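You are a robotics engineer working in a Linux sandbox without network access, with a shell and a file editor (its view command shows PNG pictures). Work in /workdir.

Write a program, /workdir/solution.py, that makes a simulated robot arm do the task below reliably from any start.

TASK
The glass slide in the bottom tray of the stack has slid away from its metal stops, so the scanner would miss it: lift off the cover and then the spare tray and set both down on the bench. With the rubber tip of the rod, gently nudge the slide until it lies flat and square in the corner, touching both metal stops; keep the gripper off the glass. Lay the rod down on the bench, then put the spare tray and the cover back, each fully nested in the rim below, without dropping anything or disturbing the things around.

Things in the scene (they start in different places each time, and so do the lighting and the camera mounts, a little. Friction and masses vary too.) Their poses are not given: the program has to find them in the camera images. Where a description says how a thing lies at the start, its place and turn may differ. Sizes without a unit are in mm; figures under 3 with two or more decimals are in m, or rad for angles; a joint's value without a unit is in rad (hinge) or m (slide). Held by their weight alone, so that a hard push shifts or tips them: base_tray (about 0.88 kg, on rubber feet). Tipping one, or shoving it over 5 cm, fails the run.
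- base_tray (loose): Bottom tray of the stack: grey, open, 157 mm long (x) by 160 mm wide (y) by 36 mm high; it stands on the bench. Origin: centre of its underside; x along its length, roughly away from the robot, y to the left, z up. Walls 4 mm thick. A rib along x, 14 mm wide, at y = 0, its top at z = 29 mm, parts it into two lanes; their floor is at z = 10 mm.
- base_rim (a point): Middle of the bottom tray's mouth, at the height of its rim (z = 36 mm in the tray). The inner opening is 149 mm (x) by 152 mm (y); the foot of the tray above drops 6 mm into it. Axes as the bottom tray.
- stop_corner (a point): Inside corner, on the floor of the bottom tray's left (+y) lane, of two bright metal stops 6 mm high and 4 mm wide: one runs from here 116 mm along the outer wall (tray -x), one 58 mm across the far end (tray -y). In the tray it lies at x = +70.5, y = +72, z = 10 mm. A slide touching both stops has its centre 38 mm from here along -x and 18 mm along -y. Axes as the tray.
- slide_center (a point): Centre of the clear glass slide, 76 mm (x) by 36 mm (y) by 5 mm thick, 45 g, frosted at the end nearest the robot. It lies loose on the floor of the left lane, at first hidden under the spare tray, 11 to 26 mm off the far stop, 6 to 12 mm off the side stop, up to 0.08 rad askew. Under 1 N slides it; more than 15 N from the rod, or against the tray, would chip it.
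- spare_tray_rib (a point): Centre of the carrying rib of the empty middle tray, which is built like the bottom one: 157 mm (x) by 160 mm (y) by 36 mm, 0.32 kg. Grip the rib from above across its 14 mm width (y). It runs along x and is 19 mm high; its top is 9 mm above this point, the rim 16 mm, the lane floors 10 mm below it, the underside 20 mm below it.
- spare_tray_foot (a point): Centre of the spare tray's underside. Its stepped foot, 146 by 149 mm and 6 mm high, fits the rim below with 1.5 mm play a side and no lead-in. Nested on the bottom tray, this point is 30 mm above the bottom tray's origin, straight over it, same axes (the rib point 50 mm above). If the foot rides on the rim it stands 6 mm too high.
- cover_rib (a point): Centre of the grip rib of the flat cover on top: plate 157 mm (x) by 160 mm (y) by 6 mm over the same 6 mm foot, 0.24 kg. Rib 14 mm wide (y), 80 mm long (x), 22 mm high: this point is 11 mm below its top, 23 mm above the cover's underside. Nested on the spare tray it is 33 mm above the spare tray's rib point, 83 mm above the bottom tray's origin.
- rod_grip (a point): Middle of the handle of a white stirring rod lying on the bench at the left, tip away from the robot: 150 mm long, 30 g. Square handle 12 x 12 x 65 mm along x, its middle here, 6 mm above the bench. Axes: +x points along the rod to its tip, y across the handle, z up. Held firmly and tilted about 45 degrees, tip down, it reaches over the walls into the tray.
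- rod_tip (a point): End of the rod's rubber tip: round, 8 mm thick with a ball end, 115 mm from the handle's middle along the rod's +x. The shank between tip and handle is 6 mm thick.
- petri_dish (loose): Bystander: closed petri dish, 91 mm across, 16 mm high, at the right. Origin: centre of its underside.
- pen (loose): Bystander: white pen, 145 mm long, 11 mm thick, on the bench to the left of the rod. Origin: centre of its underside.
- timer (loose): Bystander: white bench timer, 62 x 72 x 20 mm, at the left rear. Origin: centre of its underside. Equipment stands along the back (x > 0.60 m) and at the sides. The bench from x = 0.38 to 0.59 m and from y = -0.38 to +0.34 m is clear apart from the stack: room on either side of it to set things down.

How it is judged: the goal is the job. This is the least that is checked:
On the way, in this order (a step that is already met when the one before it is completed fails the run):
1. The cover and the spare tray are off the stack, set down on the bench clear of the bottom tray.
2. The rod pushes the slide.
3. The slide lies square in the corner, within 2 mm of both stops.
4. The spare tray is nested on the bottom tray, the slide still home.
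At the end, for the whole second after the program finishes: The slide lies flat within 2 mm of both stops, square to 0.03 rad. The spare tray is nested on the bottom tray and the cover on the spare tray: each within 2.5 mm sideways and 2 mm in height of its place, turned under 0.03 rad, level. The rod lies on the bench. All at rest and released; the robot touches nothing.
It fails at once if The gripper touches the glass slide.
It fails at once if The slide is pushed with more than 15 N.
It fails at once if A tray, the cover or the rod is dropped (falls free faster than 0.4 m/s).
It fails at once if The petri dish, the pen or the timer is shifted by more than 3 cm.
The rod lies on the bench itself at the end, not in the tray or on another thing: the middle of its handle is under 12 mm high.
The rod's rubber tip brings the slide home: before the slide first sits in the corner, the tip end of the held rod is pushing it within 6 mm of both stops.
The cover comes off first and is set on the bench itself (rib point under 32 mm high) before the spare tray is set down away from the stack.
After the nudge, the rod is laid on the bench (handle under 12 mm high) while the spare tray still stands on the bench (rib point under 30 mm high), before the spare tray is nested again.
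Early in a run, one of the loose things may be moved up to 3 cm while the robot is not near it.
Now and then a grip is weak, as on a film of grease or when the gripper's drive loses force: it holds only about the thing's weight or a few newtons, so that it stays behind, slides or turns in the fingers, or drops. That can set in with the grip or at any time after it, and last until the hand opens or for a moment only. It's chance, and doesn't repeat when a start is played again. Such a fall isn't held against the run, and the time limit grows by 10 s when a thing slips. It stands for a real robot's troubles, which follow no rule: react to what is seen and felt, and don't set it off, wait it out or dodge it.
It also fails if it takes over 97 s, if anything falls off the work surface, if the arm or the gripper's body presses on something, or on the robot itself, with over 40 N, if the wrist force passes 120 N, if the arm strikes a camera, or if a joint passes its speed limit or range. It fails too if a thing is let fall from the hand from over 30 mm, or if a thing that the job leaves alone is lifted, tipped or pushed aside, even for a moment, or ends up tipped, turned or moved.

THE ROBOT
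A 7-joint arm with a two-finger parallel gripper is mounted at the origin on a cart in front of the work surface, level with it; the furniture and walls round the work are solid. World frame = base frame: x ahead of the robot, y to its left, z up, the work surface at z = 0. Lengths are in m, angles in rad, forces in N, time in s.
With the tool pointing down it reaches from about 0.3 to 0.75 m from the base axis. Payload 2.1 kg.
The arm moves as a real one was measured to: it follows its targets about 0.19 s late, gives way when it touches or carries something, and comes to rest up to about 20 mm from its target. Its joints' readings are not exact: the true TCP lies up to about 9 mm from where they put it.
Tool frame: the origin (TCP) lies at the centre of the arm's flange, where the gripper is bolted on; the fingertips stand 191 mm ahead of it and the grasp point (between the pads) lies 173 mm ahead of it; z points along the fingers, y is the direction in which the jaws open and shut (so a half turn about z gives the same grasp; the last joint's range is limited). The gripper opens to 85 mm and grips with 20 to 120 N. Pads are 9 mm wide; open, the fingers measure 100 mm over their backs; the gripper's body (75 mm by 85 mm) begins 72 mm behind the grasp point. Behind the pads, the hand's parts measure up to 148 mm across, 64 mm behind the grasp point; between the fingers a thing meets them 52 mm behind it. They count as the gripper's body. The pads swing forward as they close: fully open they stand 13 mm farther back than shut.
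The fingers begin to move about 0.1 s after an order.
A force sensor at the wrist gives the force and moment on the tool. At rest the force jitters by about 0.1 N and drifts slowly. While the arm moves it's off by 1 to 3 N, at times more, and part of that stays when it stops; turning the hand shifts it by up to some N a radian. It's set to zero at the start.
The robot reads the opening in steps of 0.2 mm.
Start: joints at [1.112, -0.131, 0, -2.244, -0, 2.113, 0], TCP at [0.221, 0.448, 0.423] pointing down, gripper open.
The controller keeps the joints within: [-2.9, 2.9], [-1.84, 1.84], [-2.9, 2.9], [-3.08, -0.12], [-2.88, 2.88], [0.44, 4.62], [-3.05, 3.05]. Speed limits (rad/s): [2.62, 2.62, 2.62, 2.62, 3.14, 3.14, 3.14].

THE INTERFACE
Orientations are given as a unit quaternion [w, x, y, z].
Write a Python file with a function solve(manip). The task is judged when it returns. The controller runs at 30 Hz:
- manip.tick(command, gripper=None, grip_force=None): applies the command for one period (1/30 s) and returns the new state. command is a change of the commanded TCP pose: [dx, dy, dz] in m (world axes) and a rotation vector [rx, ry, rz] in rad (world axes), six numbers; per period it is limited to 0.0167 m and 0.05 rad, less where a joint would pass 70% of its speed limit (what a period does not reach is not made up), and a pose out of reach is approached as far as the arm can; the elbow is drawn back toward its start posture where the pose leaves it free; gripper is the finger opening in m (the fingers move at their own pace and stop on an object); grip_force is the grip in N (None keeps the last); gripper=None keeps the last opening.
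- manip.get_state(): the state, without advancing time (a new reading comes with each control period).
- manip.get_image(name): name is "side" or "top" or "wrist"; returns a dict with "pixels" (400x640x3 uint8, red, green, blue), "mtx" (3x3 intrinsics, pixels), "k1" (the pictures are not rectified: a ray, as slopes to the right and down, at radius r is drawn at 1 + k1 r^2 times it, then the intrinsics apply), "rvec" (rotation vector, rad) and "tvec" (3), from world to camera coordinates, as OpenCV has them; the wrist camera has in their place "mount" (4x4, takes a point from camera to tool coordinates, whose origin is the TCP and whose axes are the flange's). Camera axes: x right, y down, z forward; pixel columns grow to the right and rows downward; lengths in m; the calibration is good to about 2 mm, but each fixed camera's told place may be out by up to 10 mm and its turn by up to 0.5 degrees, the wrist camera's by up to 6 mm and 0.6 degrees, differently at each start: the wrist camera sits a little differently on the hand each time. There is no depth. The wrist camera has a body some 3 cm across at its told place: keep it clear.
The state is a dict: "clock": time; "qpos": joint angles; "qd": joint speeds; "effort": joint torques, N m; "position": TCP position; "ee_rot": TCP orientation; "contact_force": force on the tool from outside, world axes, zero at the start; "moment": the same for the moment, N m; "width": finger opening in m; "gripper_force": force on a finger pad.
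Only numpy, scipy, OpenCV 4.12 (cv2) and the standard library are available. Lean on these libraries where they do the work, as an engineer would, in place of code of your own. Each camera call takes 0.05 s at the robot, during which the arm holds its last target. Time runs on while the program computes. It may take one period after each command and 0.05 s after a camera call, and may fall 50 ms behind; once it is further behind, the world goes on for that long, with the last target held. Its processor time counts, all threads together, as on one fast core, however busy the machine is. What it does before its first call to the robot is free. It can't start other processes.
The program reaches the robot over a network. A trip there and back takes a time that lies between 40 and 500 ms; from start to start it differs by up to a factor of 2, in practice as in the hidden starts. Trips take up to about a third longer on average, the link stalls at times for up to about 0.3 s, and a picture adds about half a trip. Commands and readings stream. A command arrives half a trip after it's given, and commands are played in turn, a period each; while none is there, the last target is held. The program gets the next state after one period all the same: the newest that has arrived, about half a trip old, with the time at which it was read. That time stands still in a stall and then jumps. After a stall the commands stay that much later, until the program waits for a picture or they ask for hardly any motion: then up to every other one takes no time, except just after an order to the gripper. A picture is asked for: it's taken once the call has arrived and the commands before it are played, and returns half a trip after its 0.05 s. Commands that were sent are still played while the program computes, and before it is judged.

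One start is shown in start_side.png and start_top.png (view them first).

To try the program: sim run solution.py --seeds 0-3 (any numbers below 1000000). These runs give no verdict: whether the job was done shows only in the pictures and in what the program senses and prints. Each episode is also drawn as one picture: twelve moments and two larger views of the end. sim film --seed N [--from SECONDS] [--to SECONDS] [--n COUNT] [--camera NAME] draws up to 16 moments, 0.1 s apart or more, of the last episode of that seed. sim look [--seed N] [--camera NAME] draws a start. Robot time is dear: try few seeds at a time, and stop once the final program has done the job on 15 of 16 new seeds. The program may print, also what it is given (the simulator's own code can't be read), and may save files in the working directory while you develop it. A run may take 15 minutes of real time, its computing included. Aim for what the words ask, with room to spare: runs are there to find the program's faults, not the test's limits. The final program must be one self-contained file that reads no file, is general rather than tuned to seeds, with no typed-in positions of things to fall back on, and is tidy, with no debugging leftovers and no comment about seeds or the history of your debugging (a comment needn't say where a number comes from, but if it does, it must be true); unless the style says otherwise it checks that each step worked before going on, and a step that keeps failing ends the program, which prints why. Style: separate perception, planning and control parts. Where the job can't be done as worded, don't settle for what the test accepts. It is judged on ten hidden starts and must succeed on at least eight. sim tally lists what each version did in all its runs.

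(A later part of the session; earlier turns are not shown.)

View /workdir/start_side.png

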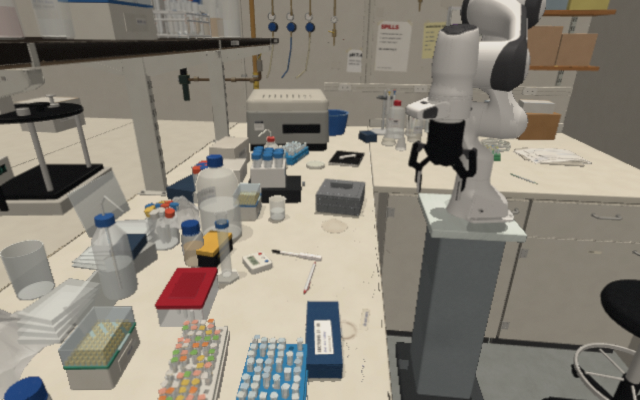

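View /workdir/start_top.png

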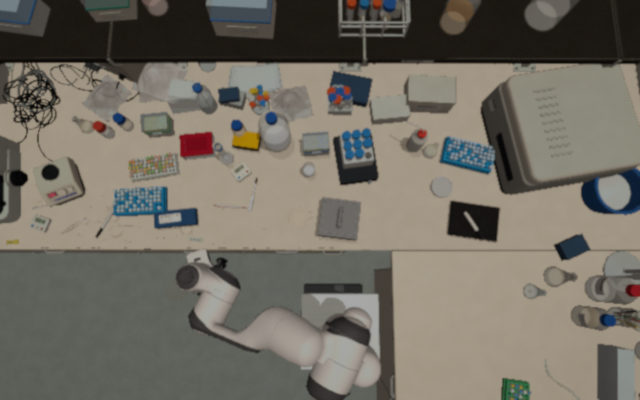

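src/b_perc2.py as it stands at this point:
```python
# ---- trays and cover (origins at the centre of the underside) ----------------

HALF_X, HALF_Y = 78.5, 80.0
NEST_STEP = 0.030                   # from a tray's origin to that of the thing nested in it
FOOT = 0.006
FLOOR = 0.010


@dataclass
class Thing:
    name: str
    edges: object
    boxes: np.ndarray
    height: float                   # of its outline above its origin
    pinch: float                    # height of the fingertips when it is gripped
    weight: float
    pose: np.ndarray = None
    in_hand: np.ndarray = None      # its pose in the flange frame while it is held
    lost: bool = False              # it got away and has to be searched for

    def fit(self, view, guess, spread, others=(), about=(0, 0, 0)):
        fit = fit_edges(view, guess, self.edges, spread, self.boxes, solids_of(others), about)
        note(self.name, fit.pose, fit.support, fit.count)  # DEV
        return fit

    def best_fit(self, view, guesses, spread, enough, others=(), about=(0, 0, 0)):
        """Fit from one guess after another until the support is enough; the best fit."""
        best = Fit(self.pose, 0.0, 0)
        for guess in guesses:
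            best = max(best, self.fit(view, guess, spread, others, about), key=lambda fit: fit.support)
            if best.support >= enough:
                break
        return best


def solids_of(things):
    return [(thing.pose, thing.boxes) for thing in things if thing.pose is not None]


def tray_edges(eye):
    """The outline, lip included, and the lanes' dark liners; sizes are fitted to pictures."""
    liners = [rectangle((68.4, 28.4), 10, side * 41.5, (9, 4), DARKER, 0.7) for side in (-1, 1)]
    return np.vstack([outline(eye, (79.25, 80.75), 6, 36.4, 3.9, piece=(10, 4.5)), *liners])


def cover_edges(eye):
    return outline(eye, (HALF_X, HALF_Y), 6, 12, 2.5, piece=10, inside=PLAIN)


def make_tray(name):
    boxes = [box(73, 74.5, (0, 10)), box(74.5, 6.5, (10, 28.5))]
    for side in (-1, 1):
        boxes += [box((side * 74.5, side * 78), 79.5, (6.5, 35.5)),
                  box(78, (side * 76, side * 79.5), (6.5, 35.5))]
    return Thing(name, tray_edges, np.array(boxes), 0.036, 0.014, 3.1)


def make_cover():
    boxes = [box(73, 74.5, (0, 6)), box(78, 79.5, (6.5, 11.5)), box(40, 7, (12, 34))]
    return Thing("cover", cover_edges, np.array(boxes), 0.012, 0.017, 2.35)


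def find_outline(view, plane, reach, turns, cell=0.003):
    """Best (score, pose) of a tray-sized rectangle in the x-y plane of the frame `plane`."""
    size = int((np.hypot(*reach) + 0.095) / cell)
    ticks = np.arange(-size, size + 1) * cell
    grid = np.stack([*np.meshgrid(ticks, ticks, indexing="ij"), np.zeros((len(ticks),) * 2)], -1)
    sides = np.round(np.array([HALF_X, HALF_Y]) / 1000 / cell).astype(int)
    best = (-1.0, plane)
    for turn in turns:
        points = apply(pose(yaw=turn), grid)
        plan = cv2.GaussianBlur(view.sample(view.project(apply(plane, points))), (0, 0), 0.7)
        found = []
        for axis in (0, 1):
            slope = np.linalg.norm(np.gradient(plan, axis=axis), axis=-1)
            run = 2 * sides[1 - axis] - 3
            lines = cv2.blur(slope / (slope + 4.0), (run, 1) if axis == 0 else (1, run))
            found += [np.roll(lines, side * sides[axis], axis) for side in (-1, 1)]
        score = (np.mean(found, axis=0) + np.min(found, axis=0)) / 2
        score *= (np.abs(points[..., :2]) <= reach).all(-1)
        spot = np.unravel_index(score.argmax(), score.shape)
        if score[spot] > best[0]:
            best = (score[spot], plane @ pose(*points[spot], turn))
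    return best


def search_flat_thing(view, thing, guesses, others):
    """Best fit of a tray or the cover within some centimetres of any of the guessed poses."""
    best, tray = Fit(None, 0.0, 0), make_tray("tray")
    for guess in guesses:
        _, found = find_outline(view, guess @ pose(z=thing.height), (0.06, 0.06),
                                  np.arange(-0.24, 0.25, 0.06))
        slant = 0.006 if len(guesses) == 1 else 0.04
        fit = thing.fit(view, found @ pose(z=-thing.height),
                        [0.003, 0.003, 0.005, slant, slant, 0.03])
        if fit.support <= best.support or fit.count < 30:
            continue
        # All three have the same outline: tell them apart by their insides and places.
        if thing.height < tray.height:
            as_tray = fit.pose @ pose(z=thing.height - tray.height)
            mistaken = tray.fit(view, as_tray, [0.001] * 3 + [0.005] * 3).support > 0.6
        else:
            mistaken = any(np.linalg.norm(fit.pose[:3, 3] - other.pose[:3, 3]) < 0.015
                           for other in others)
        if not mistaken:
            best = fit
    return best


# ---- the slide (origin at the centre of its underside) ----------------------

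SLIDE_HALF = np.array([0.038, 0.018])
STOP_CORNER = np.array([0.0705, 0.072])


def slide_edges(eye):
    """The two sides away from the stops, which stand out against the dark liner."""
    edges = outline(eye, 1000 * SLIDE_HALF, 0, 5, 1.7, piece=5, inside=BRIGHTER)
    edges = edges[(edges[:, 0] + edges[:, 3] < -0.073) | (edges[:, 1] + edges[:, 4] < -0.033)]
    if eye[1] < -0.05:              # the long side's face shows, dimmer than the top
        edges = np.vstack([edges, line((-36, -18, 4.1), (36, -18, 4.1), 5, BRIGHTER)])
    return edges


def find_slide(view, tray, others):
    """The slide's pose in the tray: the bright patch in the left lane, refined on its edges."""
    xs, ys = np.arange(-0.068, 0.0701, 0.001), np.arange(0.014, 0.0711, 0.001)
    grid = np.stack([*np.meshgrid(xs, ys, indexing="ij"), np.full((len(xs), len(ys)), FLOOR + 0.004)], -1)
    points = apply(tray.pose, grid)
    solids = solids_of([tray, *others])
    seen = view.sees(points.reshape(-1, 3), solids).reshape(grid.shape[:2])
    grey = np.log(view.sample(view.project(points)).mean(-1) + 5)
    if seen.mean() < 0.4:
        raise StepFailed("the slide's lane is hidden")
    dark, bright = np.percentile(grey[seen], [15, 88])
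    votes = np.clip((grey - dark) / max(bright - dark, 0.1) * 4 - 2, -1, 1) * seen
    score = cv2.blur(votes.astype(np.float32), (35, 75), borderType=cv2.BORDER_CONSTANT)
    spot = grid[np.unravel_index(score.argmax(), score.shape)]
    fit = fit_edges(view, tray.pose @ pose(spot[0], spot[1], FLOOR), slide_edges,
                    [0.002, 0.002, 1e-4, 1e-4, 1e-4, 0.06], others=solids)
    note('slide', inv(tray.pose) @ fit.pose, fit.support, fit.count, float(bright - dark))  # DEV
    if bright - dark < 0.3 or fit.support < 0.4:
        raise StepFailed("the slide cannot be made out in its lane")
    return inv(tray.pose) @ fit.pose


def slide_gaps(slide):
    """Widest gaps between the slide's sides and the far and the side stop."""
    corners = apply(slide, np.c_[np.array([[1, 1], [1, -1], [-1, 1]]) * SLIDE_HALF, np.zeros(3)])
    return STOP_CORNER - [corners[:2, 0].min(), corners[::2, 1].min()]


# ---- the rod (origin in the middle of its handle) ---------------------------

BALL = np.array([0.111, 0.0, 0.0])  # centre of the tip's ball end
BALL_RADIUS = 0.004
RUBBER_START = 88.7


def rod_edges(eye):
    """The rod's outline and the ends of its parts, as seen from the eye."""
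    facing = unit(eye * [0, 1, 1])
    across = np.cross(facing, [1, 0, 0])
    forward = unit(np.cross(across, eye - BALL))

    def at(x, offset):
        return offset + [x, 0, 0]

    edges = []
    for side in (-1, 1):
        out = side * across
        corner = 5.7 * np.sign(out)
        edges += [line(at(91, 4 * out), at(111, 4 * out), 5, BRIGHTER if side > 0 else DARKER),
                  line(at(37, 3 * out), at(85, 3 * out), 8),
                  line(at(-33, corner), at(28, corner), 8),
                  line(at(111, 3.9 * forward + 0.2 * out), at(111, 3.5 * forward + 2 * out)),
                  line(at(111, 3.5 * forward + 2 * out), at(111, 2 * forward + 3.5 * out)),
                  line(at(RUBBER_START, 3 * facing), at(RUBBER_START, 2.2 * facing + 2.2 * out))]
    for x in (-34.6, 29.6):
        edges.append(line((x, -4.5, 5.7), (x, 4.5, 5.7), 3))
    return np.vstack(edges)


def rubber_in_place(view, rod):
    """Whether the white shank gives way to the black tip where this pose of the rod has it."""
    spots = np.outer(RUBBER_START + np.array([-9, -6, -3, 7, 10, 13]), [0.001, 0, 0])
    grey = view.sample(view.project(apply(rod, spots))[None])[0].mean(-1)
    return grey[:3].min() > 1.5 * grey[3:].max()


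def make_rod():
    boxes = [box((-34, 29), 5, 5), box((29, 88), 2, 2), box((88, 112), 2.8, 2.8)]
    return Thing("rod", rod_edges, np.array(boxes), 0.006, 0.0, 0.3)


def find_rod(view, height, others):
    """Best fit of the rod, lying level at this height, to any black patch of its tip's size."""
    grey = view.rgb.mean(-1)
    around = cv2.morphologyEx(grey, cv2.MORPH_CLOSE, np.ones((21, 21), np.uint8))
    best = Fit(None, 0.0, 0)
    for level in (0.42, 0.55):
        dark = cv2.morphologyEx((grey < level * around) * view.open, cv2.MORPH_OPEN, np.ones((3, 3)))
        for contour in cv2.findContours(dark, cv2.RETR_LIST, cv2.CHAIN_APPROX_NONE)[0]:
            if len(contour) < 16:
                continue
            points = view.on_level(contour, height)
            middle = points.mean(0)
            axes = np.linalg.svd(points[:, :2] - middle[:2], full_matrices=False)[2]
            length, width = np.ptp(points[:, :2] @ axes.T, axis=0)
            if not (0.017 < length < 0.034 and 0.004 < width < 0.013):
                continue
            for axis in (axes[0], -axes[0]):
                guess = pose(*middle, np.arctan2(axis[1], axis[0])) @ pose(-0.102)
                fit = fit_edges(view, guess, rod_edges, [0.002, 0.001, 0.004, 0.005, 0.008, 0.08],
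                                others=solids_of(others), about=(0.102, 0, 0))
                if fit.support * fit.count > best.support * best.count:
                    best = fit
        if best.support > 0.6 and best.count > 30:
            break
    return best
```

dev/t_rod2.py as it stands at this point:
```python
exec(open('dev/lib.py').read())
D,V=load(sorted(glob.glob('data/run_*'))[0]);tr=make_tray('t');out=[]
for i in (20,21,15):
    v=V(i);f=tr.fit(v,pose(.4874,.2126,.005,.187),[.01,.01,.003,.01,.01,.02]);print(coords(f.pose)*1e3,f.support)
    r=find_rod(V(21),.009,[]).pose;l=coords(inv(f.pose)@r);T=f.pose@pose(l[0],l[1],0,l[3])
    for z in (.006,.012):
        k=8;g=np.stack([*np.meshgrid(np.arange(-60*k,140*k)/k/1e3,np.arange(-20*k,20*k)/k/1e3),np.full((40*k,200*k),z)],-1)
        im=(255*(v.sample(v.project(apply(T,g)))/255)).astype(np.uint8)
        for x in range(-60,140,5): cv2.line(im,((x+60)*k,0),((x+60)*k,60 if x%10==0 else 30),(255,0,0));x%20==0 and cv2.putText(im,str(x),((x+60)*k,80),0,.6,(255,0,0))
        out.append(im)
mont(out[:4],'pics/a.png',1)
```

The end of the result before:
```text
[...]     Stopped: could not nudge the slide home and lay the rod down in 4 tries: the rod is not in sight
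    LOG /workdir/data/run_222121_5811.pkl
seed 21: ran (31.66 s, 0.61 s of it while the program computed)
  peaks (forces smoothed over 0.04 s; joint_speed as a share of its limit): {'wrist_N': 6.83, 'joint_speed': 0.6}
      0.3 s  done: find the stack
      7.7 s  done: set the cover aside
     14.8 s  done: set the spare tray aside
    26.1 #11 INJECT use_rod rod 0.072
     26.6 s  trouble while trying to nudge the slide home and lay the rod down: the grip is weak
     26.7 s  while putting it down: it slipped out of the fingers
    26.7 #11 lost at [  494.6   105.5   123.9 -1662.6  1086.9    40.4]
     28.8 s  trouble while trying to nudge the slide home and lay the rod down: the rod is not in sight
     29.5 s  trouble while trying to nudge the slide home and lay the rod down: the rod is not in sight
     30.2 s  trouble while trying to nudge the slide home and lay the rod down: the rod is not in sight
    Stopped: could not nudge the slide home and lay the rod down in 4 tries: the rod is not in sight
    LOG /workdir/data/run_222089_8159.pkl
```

```bash
cd /workdir && sed -n 4,60p out/20.txt | cut -c1-150; sim film --seed 20 --from 5.5 --to 45 --n 16 --camera wrist; sim film --seed 21 --from 25.5 --to 31 --n 12 --camera wrist
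```

```text
    0.3 #1 top 0.638 [441.  -4.  72.   0.   0.   0.] [469.8 460.3   3.9 -21.5  -3.2   0.5] 0.707
      0.3 s  done: find the stack
    2.5 #2 cover [445.6   6.9  65.6  29.3  -7.7  -4. ] 0.907 56
    2.5 #2 tray [446.2   6.6  40.   29.2 -12.1  -3.9] 0.464 254
    4.0 #2 settle [ 0.43 -0.01  0.95  1.16  1.49 -1.08] [ 0.43 -0.01  0.95  1.16  1.49 -1.08] 0.0 trim [ 0.1  -0.24 -0.31  0.52  1.17  0.56]
    4.4 #2 grip 9.815 79.867 [-0.04 -0.38 -0.67 -0.3  -0.48 -0.27]
    5.2 #3 cover [444.    6.5  93.5  31.1 -14.1  -4.3] 0.878 36
    5.2 #3 in hand [  -2.7    0.5  208.    -0.     5.  3141.1] change [-2.74 -0.14  0.18  0.27 -4.52 -0.15]
    5.7 #3 INJECT set_aside cover 0.125
      6.1 s  trouble while trying to set the cover aside: the grip is weak
      6.2 s  while putting it down: it slipped out of the fingers
    6.2 #3 lost at [485.7 205.9  86.   33.6  -1.   -2.3]
    8.0 #4 cover [493.6 179.4   4.3 -46.8 -41.5  37.4] 0.833 62
    8.0 #4 tray [494.7 181.  -19.4 -48.2 -38.9  30.6] 0.476 260
    8.0 #4 cover [493.4 181.3   6.6 -50.3 -28.6 -30.7] 0.802 62
    8.0 #4 cover [ 495.4  189.2   29.7  -42.7  -17.1 -289. ] 0.548 62
    8.0 #4 cover [ 491.9  186.1   33.5  -50.   -35.8 -539. ] 0.527 60
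    8.0 #4 cover [ 496.8  190.2   53.4  -41.4   59.4 -633.9] 0.51 62
    8.0 #4 cover [ 497.6  202.9   51.3   -2.6   31.1 -880.9] 0.542 60
    8.0 #4 cover [ 498.9  204.2   68.    -1.4   34.8 -929.6] 0.525 60
    10.0 #4 settle [ 0.82  0.42  1.04 -0.38  1.04 -0.22] [ 0.82  0.42  1.04 -0.38  1.04 -0.22] 0.0 trim [-0.41 -0.55 -1.1   2.09  2.84 -0.24]
    10.4 #4 grip 9.966 79.264 [-0.25 -0.67 -1.48 -0.53  1.12 -1.69]
     10.6 s  trouble while trying to set the cover aside: the grip is weak
    11.7 #4 lost at [490.4 205.7  -0.9 -50.3 -58.5  44.7]
    13.2 #5 cover [483.4 196.9   4.5 -47.4 -22.  -10.3] 0.907 62
    13.2 #5 tray [484.1 196.5 -21.3 -46.9 -20.7  -6. ] 0.479 260
    13.2 #5 cover [483.4 197.    4.4 -47.7 -22.5 -25. ] 0.902 62
    13.2 #5 cover [ 482.3  201.2   13.5  -46.6  -16.1 -357.6] 0.529 62
    13.2 #5 cover [ 484.4  203.2   27.7  -48.2  -12.7 -526.3] 0.515 61
    13.2 #5 cover [ 488.   213.3   33.2  -24.6  108.7 -717.2] 0.631 60
    13.2 #5 cover [ 490.5  215.    50.4  -25.   113.3 -798. ] 0.627 60
    13.2 #5 cover [  481.1   237.5    10.5   -60.3  -101.9 -1078.3] 0.436 32
    14.9 #5 settle [ 0.71  0.16  1.4  -0.73  2.23 -0.78] [ 0.71  0.16  1.4  -0.73  2.23 -0.78] 0.0 trim [-0.34 -0.34 -1.38  1.43  2.09 -0.61]
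    15.3 #5 grip 9.966 80.249 [ 0.22  0.03 -0.02 -0.73  0.01  1.37]
    16.5 #6 cover [482.1 196.2  94.3 -52.  -20.3 -11.3] 0.919 36
    16.5 #6 in hand [  -1.7    0.2  206.2   -0.2   -3.3 3140.5] change [-1.87 -0.18  1.32 -1.23  3.36 -0.38]
    18.1 #6 press [-0.83 -0.57 -4.27 -1.83  5.3  -0.13] [-0.8   0.39  3.63]
    18.6 #7 cover [486.3 204.9   5.9  29.  -18.8   0.2] 0.964 37
    18.6 #7 resting [  1.28  -0.09   0.27  -0.25 -18.81   0.16]
     18.6 s  done: set the cover aside
    20.1 #8 spare tray [446.3   4.8  36.1  28.8 -15.4 -10.7] 0.943 260
    21.6 #8 settle [ 1.12  0.01  2.26  0.6  -0.57  0.91] [ 0.39 -0.03  1.87  0.25  0.58  1.11] 0.158 trim [ 0.38 -0.14 -1.17  0.27  2.81 -0.41]
    22.1 #8 grip 9.513 81.092 [-0.24 -2.97  0.15 -0.03 -0.89 -6.97]
    22.9 #9 spare tray [446.5   7.4  63.3  38.5 -17.7 -10.4] 0.897 164
    22.9 #9 in hand [   -1.6     0.1   204.9     1.7     1.9 -3141.6] change [-1.32  2.81 -0.51  5.3  -1.06  0.17]
    23.4 #9 INJECT set_aside spare tray 0.123
     23.8 s  trouble while trying to set the spare tray aside: the grip is weak
     24.0 s  while putting it down: it slipped out of the fingers
    24.0 #9 lost at [ 488.3 -192.1   49.8   28.8   10.8    3.8]
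    26.2 #10 spare tray [ 486.2 -172.3    6.4  -37.6  -15.3  -23.2] 0.834 260
    26.2 #10 spare tray [ 486.3 -172.1    6.6  -37.   -20.2   -9.6] 0.835 260
    26.2 #10 spare tray [ 488.7 -169.1   18.5  -39.2   -2.4  352.4] 0.552 224
    26.2 #10 spare tray [ 489.  -166.9   50.8  -55.6   86.6  563.3] 0.507 188
    28.1 #10 settle [ 0.45  0.43  1.61  5.08  1.93 -2.31] [ 0.45  0.43  1.61  5.08  1.93 -2.31] 0.0 trim [-0.18  0.1  -1.25 -1.19 -0.32  0.77]
    28.6 #10 grip 9.513 81.52 [-0.43 -1.21  0.39 -1.06  1.52  1.98]
    29.7 #11 spare tray [ 488.7 -170.6   63.6  -33.8  -18.9  -13. ] 0.93 160
    29.7 #11 in hand [   0.1    0.3  205.1   -2.8   -5.7 3137.7] change [ 0.62  1.05 -0.94  0.82  4.24 -2.81]
picture: /workdir/pics/part_1_20.png
picture: /workdir/pics/part_2_21.png
```

View /workdir/pics/part_1_20.png

View /workdir/pics/part_2_21.png

```bash
cd /workdir && python3 - <<'E'
import pickle,glob,numpy as np
np.set_printoptions(precision=2,suppress=True,linewidth=200)
D=pickle.load(open(glob.glob('data/run_*5811.pkl')[0],'rb'));T=D['ticks']
for t in T:
    s=t['s']
    if 10.2<s['clock']<12.2: print('%.2f'%s['clock'],'w %.1f'%(s['width']*1e3),'gf %.1f'%s['gripper_force'],np.array(s['contact_force']),'z %.1f ref %.1f'%(s['position'][2]*1e3-190.5,t['ref'][2,3]*1e3-190.5),t['k'])
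E
```

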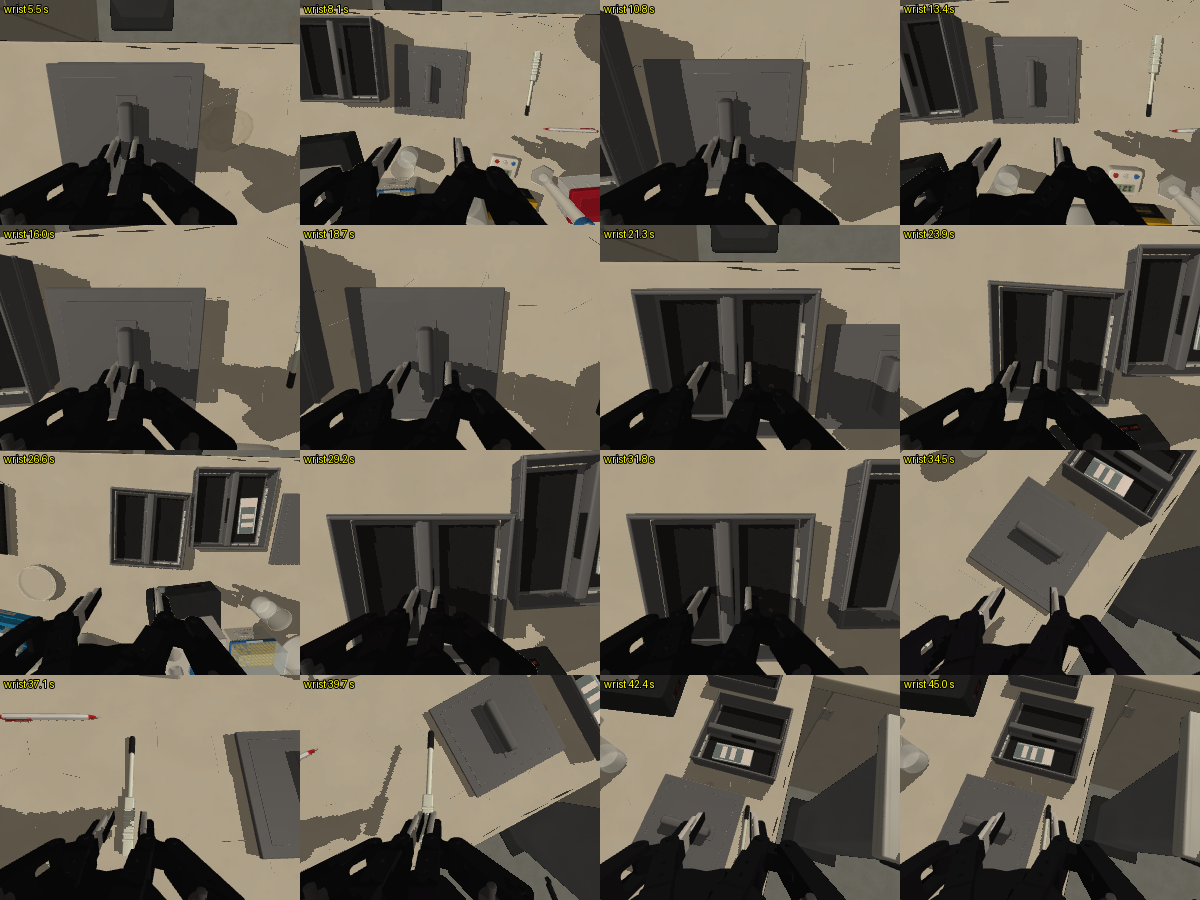

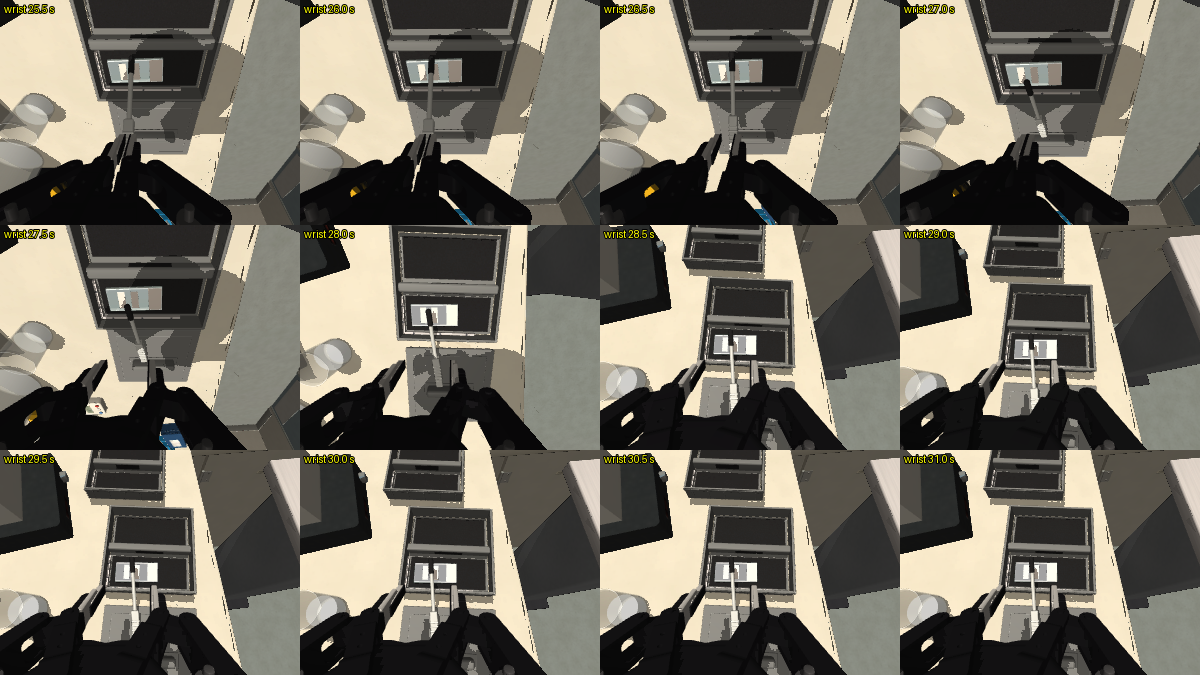

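```text
10.21 w 27.6 gf 0.5 [ 4.76 -1.02  0.75] z 20.3 ref 21.0 {}
10.23 w 23.9 gf 0.3 [ 5.1  -1.61  0.79] z 20.6 ref 21.0 {}
10.27 w 18.9 gf 0.4 [ 5.11 -1.15  1.09] z 20.9 ref 21.0 {}
10.30 w 13.9 gf 7.0 [ 4.73 -5.32  3.48] z 21.0 ref 21.0 {}
10.33 w 10.0 gf 78.5 [ 4.97 -2.48  3.37] z 21.5 ref 21.0 {}
10.37 w 10.0 gf 79.6 [ 5.08 -2.32  1.86] z 22.0 ref 21.0 {}
10.40 w 10.0 gf 79.2 [ 4.93 -1.87  0.74] z 22.3 ref 21.0 {}
10.44 w 10.0 gf 79.3 [ 5.37 -1.4   0.71] z 22.4 ref 21.0 {}
10.47 w 10.0 gf 79.2 [ 4.99 -1.31  0.55] z 22.4 ref 22.5 {}
10.49 w 10.0 gf 79.5 [ 4.11 -1.91  3.34] z 22.4 ref 22.7 {}
10.53 w 10.0 gf 79.5 [ 4.88 -1.48  3.24] z 22.4 ref 23.1 {}
10.57 w 12.8 gf 23.1 [ 5.39 -1.52  0.68] z 22.3 ref 23.9 {}
10.60 w 13.6 gf 10.2 [ 5.07 -1.86 -0.6 ] z 22.2 ref 24.5 {}
10.64 w 13.9 gf 6.8 [ 4.93 -1.79 -0.07] z 22.2 ref 25.0 {}
10.67 w 13.9 gf 6.8 [ 4.9  -1.63 -0.53] z 22.3 ref 25.3 {}
10.71 w 13.9 gf 6.5 [ 5.29 -2.6  -0.5 ] z 22.9 ref 25.5 {}
10.73 w 13.9 gf 6.2 [ 5.14 -3.05 -0.06] z 23.5 ref 25.5 {}
10.77 w 13.9 gf 5.7 [ 5.06 -2.29  0.46] z 24.5 ref 25.5 {}
10.80 w 13.9 gf 5.3 [ 4.6  -2.73  0.27] z 25.3 ref 25.5 {}
10.84 w 13.9 gf 4.8 [ 4.57 -2.32  0.35] z 26.3 ref 25.5 {}
10.86 w 13.9 gf 4.6 [ 4.49 -2.6   0.37] z 26.6 ref 25.5 {}
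10.90 w 13.9 gf 4.4 [ 4.82 -2.74  0.36] z 27.0 ref 25.5 {}
10.94 w 13.9 gf 5.0 [ 5.69 -3.49  0.53] z 27.1 ref 25.5 {}
10.97 w 13.7 gf 5.7 [ 6.05 -4.17 -0.17] z 27.1 ref 25.5 {}
11.00 w 13.7 gf 6.1 [ 6.21 -4.69 -0.25] z 27.2 ref 25.5 {}
11.03 w 13.7 gf 6.1 [ 6.14 -4.83 -0.64] z 27.2 ref 25.5 {}
11.07 w 13.7 gf 6.1 [ 5.17 -3.69 -0.81] z 27.4 ref 25.5 {}
11.11 w 13.7 gf 6.1 [ 4.64 -2.86 -0.37] z 27.7 ref 25.5 {}
11.13 w 13.7 gf 6.1 [ 4.57 -1.77 -0.62] z 27.8 ref 25.5 {}
11.18 w 13.7 gf 6.1 [ 4.91 -1.12  0.54] z 28.1 ref 25.5 {}
11.19 w 13.7 gf 6.1 [ 4.59 -1.46  0.59] z 28.1 ref 25.4 {}
11.23 w 13.7 gf 6.1 [ 4.41 -0.75  0.23] z 28.2 ref 24.9 {}
11.28 w 13.7 gf 6.1 [ 4.79 -1.63  0.67] z 28.3 ref 23.9 {}
11.30 w 13.7 gf 6.1 [ 4.76 -1.58  0.38] z 28.2 ref 22.4 {}
11.33 w 13.7 gf 6.1 [ 4.96 -1.87  0.49] z 28.2 ref 20.5 {}
11.38 w 13.7 gf 6.2 [ 5.1  -2.12  1.57] z 28.2 ref 18.5 {}
11.40 w 13.7 gf 6.3 [ 4.94 -2.95  1.99] z 28.0 ref 16.5 {}
11.43 w 13.7 gf 6.6 [ 5.09 -2.42  2.11] z 27.4 ref 14.5 {}
11.47 w 13.7 gf 7.2 [ 5.46 -2.29  2.06] z 26.3 ref 12.5 {}
11.51 w 13.7 gf 8.4 [ 5.6 -1.7  2. ] z 24.4 ref 10.5 {}
11.53 w 13.7 gf 9.3 [ 4.95 -2.32  2.12] z 23.1 ref 8.5 {}
11.57 w 13.7 gf 10.5 [ 5.22 -2.    2.88] z 21.2 ref 6.5 {}
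11.60 w 14.0 gf 7.2 [ 5.06 -1.72  2.02] z 19.3 ref 4.5 {}
11.62 w 14.2 gf 6.4 [ 5.3  -1.5   1.69] z 17.9 ref 2.5 {}
11.67 w 14.9 gf 8.4 [ 5.19 -6.03 13.04] z 16.9 ref 0.8 {}
11.70 w 14.8 gf 3.8 [ 4.8  -2.75  6.84] z 17.0 ref -0.6 {}
11.74 w 14.8 gf 6.8 [ 4.37 -4.16 11.25] z 16.9 ref -1.4 {}
11.77 w 14.8 gf 7.1 [ 3.89 -4.1  11.31] z 16.9 ref 17.0 {'gripper': 0.028, 'grip_force': None}
11.80 w 14.8 gf 6.6 [ 4.16 -2.53 10.87] z 16.9 ref 17.0 {}
11.83 w 14.8 gf 6.9 [ 4.31 -2.82 10.65] z 16.9 ref 17.0 {}
11.87 w 14.8 gf 6.2 [ 4.58 -2.22  9.57] z 16.9 ref 17.0 {}
11.89 w 14.8 gf 6.4 [ 4.77 -3.29 10.14] z 16.9 ref 17.0 {}
11.93 w 17.2 gf 1.3 [ 5.69 -0.23  3.28] z 17.2 ref 17.0 {}
11.96 w 20.8 gf 0.4 [ 4.5  -1.3   1.71] z 17.3 ref 17.0 {}
12.01 w 27.3 gf 0.2 [ 4.88 -1.61  0.89] z 17.1 ref 17.0 {'gripper': 0.055999999999999994, 'grip_force': None}
12.03 w 27.9 gf 0.6 [ 5.72 -1.71  1.31] z 17.1 ref 17.4 {}
12.07 w 27.9 gf 0.4 [ 5.9  -1.99  1.55] z 17.1 ref 18.3 {}
12.10 w 27.9 gf 0.6 [ 5.92 -1.92  1.49] z 17.1 ref 20.1 {}
12.13 w 27.9 gf 0.4 [ 5.93 -1.97  1.41] z 17.1 ref 23.0 {}
12.17 w 30.5 gf 0.1 [ 5.19 -1.54  0.62] z 17.1 ref 27.2 {}
12.19 w 34.0 gf 0.0 [ 4.92 -2.01  0.03] z 17.0 ref 32.6 {}
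```

```bash
cd /workdir && cp src/b_perc2.py dev/b_perc2_old.py && python3 - <<'E'
p='/workdir/src/b_perc2.py';s=open(p).read()
s=s[:s.index('def find_rod(')]+'''def rod_at_rest(level, bench, things):
    """How the rod would rest on the bench and the things, given its pose when held level."""
    stations = np.arange(-0.034, 0.113, 0.003)
    points = apply(level, np.outer(stations, [1, 0, 0]))
    ground = np.full(len(stations), bench)
    for frame, boxes in solids_of(things):
        local = apply(inv(frame), points)[:, None, :2]
        over = ((boxes[:, 0, :2] < local) & (local < boxes[:, 1, :2])).all(-1)
        ground = np.maximum(ground, np.where(over, frame[2, 3] + boxes[:, 1, 2], bench).max(1))
    ground += np.where(stations < 0.03, 0.006, BALL_RADIUS)
    pitches = np.linspace(-0.6, 0.6, 61)
    heights = (ground + np.outer(np.sin(pitches), stations - ROD_BALANCE)).max(1)
    x, y, _, yaw = coords(level @ pose(ROD_BALANCE))[:4]
    return pose(x, y, heights.min(), yaw, pitches[heights.argmin()]) @ pose(-ROD_BALANCE)


def rubber_candidates(view, centre, reach, cell=0.002):
    """Level poses near the point `centre` at which a white bar turns black, likeliest first."""
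    size = int((reach + 0.05) / cell)
    ticks = np.arange(-size, size + 1) * cell
    grid = np.stack([*np.meshgrid(ticks, ticks), np.zeros((len(ticks),) * 2)], -1)
    shown = view.sees((grid + centre).reshape(-1, 3), []).reshape(grid.shape[:2])
    plan = np.dstack([np.log(view.sample(view.project(grid + centre))[..., 2] + 8),
                      shown & (np.linalg.norm(grid, axis=-1) < reach)])
    found = []
    for heading in np.arange(-np.pi, np.pi, 0.1):
        turned = cv2.warpAffine(plan, cv2.getRotationMatrix2D((size, size), np.degrees(heading), 1),
                                plan.shape[:2])
        bar = cv2.blur(turned[..., 0], (9, 1))
        left, right = np.roll(bar, 4, 0), np.roll(bar, -4, 0)
        black = np.roll(np.clip(np.minimum(left, right) - bar, -0.6, 0.6), -6, 1)
        white = np.roll(np.clip(bar - np.maximum(left, right), -0.1, 0.6), 6, 1)
        step = np.minimum(np.roll(bar, 6, 1), np.roll(bar, 16, 1) + 0.5) - np.roll(bar, -6, 1)
        score = (np.tanh(step) + 0.1 * step + black + white) * (turned[..., 1] > 0.9)
        peaks = (score > 1.1) & (score == cv2.dilate(score, np.ones((11, 11))))
        found += [(-score[i, j], heading, ticks[j], ticks[i]) for i, j in np.argwhere(peaks)]
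    return [pose(*centre, heading) @ pose(x, y) for _, heading, x, y in sorted(found)]


def find_rod(view, centre, reach, bench, things):
    """Best fit of the rod at rest, its rubber within reach of the point (x, y) `centre`."""
    marks = np.array([[RUBBER_START / 1000 - 0.04, 0, 0], [RUBBER_START / 1000, 0, 0]])
    best = Fit(None, 0.0, 0)
    for candidate in rubber_candidates(view, np.r_[centre, bench + 0.01], reach)[:24]:
        pixels = view.project(apply(candidate, marks - marks[1]))
        heights = np.full((2, 1), bench + 0.02)
        for _ in range(3):
            shank, rubber = view.on_level(pixels, heights)
            level = pose(*rubber, np.arctan2(*(rubber - shank)[1::-1])) @ pose(*-marks[1])
            guess = rod_at_rest(level, bench, things)
            heights = apply(guess, marks)[:, 2:]
        fit = fit_edges(view, guess, rod_edges, [0.003, 0.0015, 0.004, 0.005, 0.012, 0.08],
                        others=solids_of(things), about=marks[1])
        if fit.support * fit.count > best.support * best.count and rubber_in_place(view, fit.pose):
            best = fit
        if best.support > 0.68 and best.count > 30:
            break
    return best
'''
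s=s.replace("RUBBER_START = 88.7\n","RUBBER_START = 88.7\nROD_BALANCE = 0.018                 # centre of mass, from the sizes of its parts\n")
open(p,'w').write(s)
E
cat > dev/t_rod3.py <<'E'
exec(open('dev/lib.py').read())
for fn in sorted(glob.glob('data/run_*.pkl'))[1:]:
    if len(sys.argv)>1 and not any(h in fn for h in sys.argv[1:]): continue
    D,V=load(fn);TH={'cover':make_cover(),'spare tray':make_tray('s'),'bottom tray':make_tray('b')};seen=set()
    for n,(t,k,a) in enumerate(D['notes']):
        if not isinstance(a[0],str): continue
        if a[0]=='top': k=0;ref=a[3];c=(.55,.39);reach=.15;b=0.
        elif a[0] in TH and a[2]>.7:
            TH[a[0]].pose=a[1]
            if a[0]=='spare tray' and TH['bottom tray'].pose is None: TH['bottom tray'].pose=a[1]@pose(z=-.03)
            continue
        elif a[0]=='lost at': lost=a[1];continue
        elif a[0]=='rod' and D['shots'][k]['state']['width']>.02:
            ref=a[1];b=TH['bottom tray'].pose[2,3];c=apply(ref,[.09,0,0])[:2]+.02 if a[2]>.6 else lost[:2,3];reach=.07 if a[2]>.6 else .2
        else: continue
        v=V(k);t0=time.time();f=find_rod(v,c,reach,b,list(TH.values()));dt=time.time()-t0
        print(fn[-8:-4],k,'%.2f %d'%(f.support,f.count),'old %.2f'%(a[4] if k==0 else a[2]),'t %.2f'%dt,None if f.pose is None else coords(f.pose)*1e3,'' if f.pose is None or ref is None else coords(inv(ref)@f.pose)[:4]*1e3)
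E
python3 dev/t_rod3.py
```

```text
7891 0 0.77 46 old 0.81 t 0.13 [452.67 445.93   4.43  50.78  -2.61  -0.41] [ 0.06 -0.03 -0.19  1.02]
7891 8 0.84 48 old 0.83 t 0.07 [454.42 434.63  14.09  41.33  -0.19  -0.71] [-0.01  0.   -0.01 -0.24]
7891 13 0.85 48 old 0.84 t 0.07 [454.79 432.17  13.06  46.24  -4.21  -0.4 ] [ 0.02  0.03 -0.3  -0.13]
7891 14 0.84 48 old 0.83 t 0.07 [453.83 432.83  13.43  48.13  -1.54   0.  ] [-0.03  0.02 -0.05  0.07]
7287 0 0.79 46 old 0.80 t 0.12 [485.49 427.3    5.78 168.37  -4.15   0.56] [-2.04  0.05  1.01  0.16]
7287 8 0.85 48 old 0.85 t 0.07 [484.14 410.42  13.34 177.47  -4.12  -1.62] [  0.08   1.73  -0.35 -10.63]
_533 0 0.90 47 old 0.82 t 0.17 [446.67 367.81   5.13 246.93 -25.14  -0.09] [-3.78  0.04  0.11  5.87]
_533 8 0.79 48 old 0.77 t 0.07 [425.54 386.66   9.65 248.67  -9.96   0.98] [ 0.01  0.11 -0.48 -0.96]
_533 9 0.78 48 old 0.75 t 0.07 [425.83 388.85  11.61 238.92  -2.18   0.38] [ 0.02  0.01 -0.17  0.11]
3245 0 0.79 47 old 0.82 t 0.18 [489.59 387.41   4.77 154.48  10.88  -0.09] [ 0.2   0.06  0.43 -0.71]
3245 8 0.86 48 old 0.86 t 0.10 [482.1  386.8   14.49 142.55  -7.6   -0.05] [ 0.03  0.04 -0.36 -0.7 ]
8537 0 0.73 47 old 0.75 t 0.12 [487.35 365.42   5.1  243.23  -0.15   0.39] [ 0.33 -0.11 -0.25 -0.63]
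8537 10 0.85 41 old 0.84 t 0.07 [442.56 371.02  10.03 260.51  -3.56   0.94] [ 0.14  0.11 -0.55 -0.35]
8537 11 0.90 48 old 0.89 t 0.07 [441.61 372.71  13.64 249.62   1.41   0.31] [-0.02 -0.01  0.08  0.15]
5250 0 0.74 46 old 0.73 t 0.13 [514.94 398.01   6.3  -14.71   7.03  -1.35] [-1.37 -0.08  1.48  0.59]
5250 8 0.84 48 old 0.84 t 0.08 [515.09 388.54  14.91  -6.51   0.63  -0.9 ] [-0.03 -0.01  0.09  0.23]
3845 0 0.35 36 old 0.47 t 0.60 [ 588.77  402.22   -0.73 1479.62    0.46    0.01] [ -67.96  255.86   -7.03 3035.02]
3845 8 0.90 19 old 0.91 t 0.58 [410.41 477.08  10.32 222.23   0.38  -0.01] [  1.08   6.79  -2.05 -57.77]
3845 9 0.84 48 old 0.84 t 0.07 [410.94 474.87  12.14 250.55  -7.19   1.75] [ 0.04  0.07 -0.45 -0.64]
6_17 0 0.75 47 old 0.76 t 0.11 [480.4  385.     4.33 285.72   2.02  -0.1 ] [ 0.55 -0.09 -0.36 -0.43]
6_17 8 0.84 35 old 0.83 t 0.06 [457.25 353.41  12.18 278.93  -4.46  -0.05] [ 0.16 -0.   -0.66  0.16]
6_17 9 0.85 48 old 0.85 t 0.07 [456.55 351.49  12.65 301.58  -7.1   -0.09] [ 0.1   0.05 -0.57 -0.48]
9102 0 0.65 48 old 0.65 t 0.57 [486.2  338.18   6.01 323.2   -5.25  -0.04] [-0.81  0.18  0.39  1.31]
9102 10 0.88 36 old 0.88 t 0.07 [482.36 348.99  14.82 333.63  -2.37   0.43] [ 0.01 -0.03 -0.13  0.49]
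9102 11 0.89 48 old 0.88 t 0.07 [480.74 348.12  10.26 333.41  -5.51   0.75] [ 0.08  0.05 -0.47 -0.12]
8159 0 0.77 46 old 0.77 t 0.12 [501.33 390.04   4.56  86.89  -5.67   0.64] [-0.49  0.01  0.25  0.02]
8159 8 0.85 35 old 0.86 t 0.14 [499.7  359.05  13.16  88.83  -5.25   0.3 ] [ 0.26 -0.03 -0.77  0.18]
8159 9 0.86 48 old 0.86 t 0.15 [498.74 359.95  12.21  86.18  -5.21   0.36] [ 0.03  0.03 -0.26 -0.45]
8159 12 0.84 34 old 0.36 t 0.26 [  501.99   176.69    31.41 -1597.48  -240.88     8.46] [-246.24  -62.45   18.13 -239.35]
8159 13 0.80 33 old 0.34 t 0.23 [  500.54   177.67    31.87 -1590.41  -240.12   -11.86] [-244.84  -64.15   18.93 -230.65]
8159 14 0.79 33 old 0.33 t 0.22 [  500.76   178.13    31.79 -1591.35  -239.32    12.22] [-246.18  -62.53   17.69 -236.99]
5811 0 0.71 42 old 0.71 t 0.13 [469.95 460.32   3.69 -22.01  -4.99   0.67] [ 0.12  0.02 -0.18 -0.54]
5811 13 0.75 31 old 0.74 t 0.06 [449.02 429.05  12.5   -6.17  -2.08  -0.1 ] [ 0.   -0.07 -0.11  1.07]
5811 14 0.75 48 old 0.75 t 0.07 [446.75 430.1   12.59  -8.22 -10.16   2.37] [ 0.03  0.29 -0.56 -3.21]
5811 16 0.36 47 old 0.48 t 0.73 [ 399.12   92.     51.44 -585.36  278.61  -12.72] [   40.07    11.86    39.88 -2315.3 ]
5811 17 0.37 47 old 0.27 t 0.79 [ 398.76   90.63   51.12 -570.5   277.98   -9.02] [  -24.14  -282.88    35.73 -2299.23]
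5811 18 0.36 47 old 0.47 t 0.77 [ 397.42   87.36   51.55 -532.77  284.06    0.97] [   35.85    13.66    39.92 -2261.19]
```

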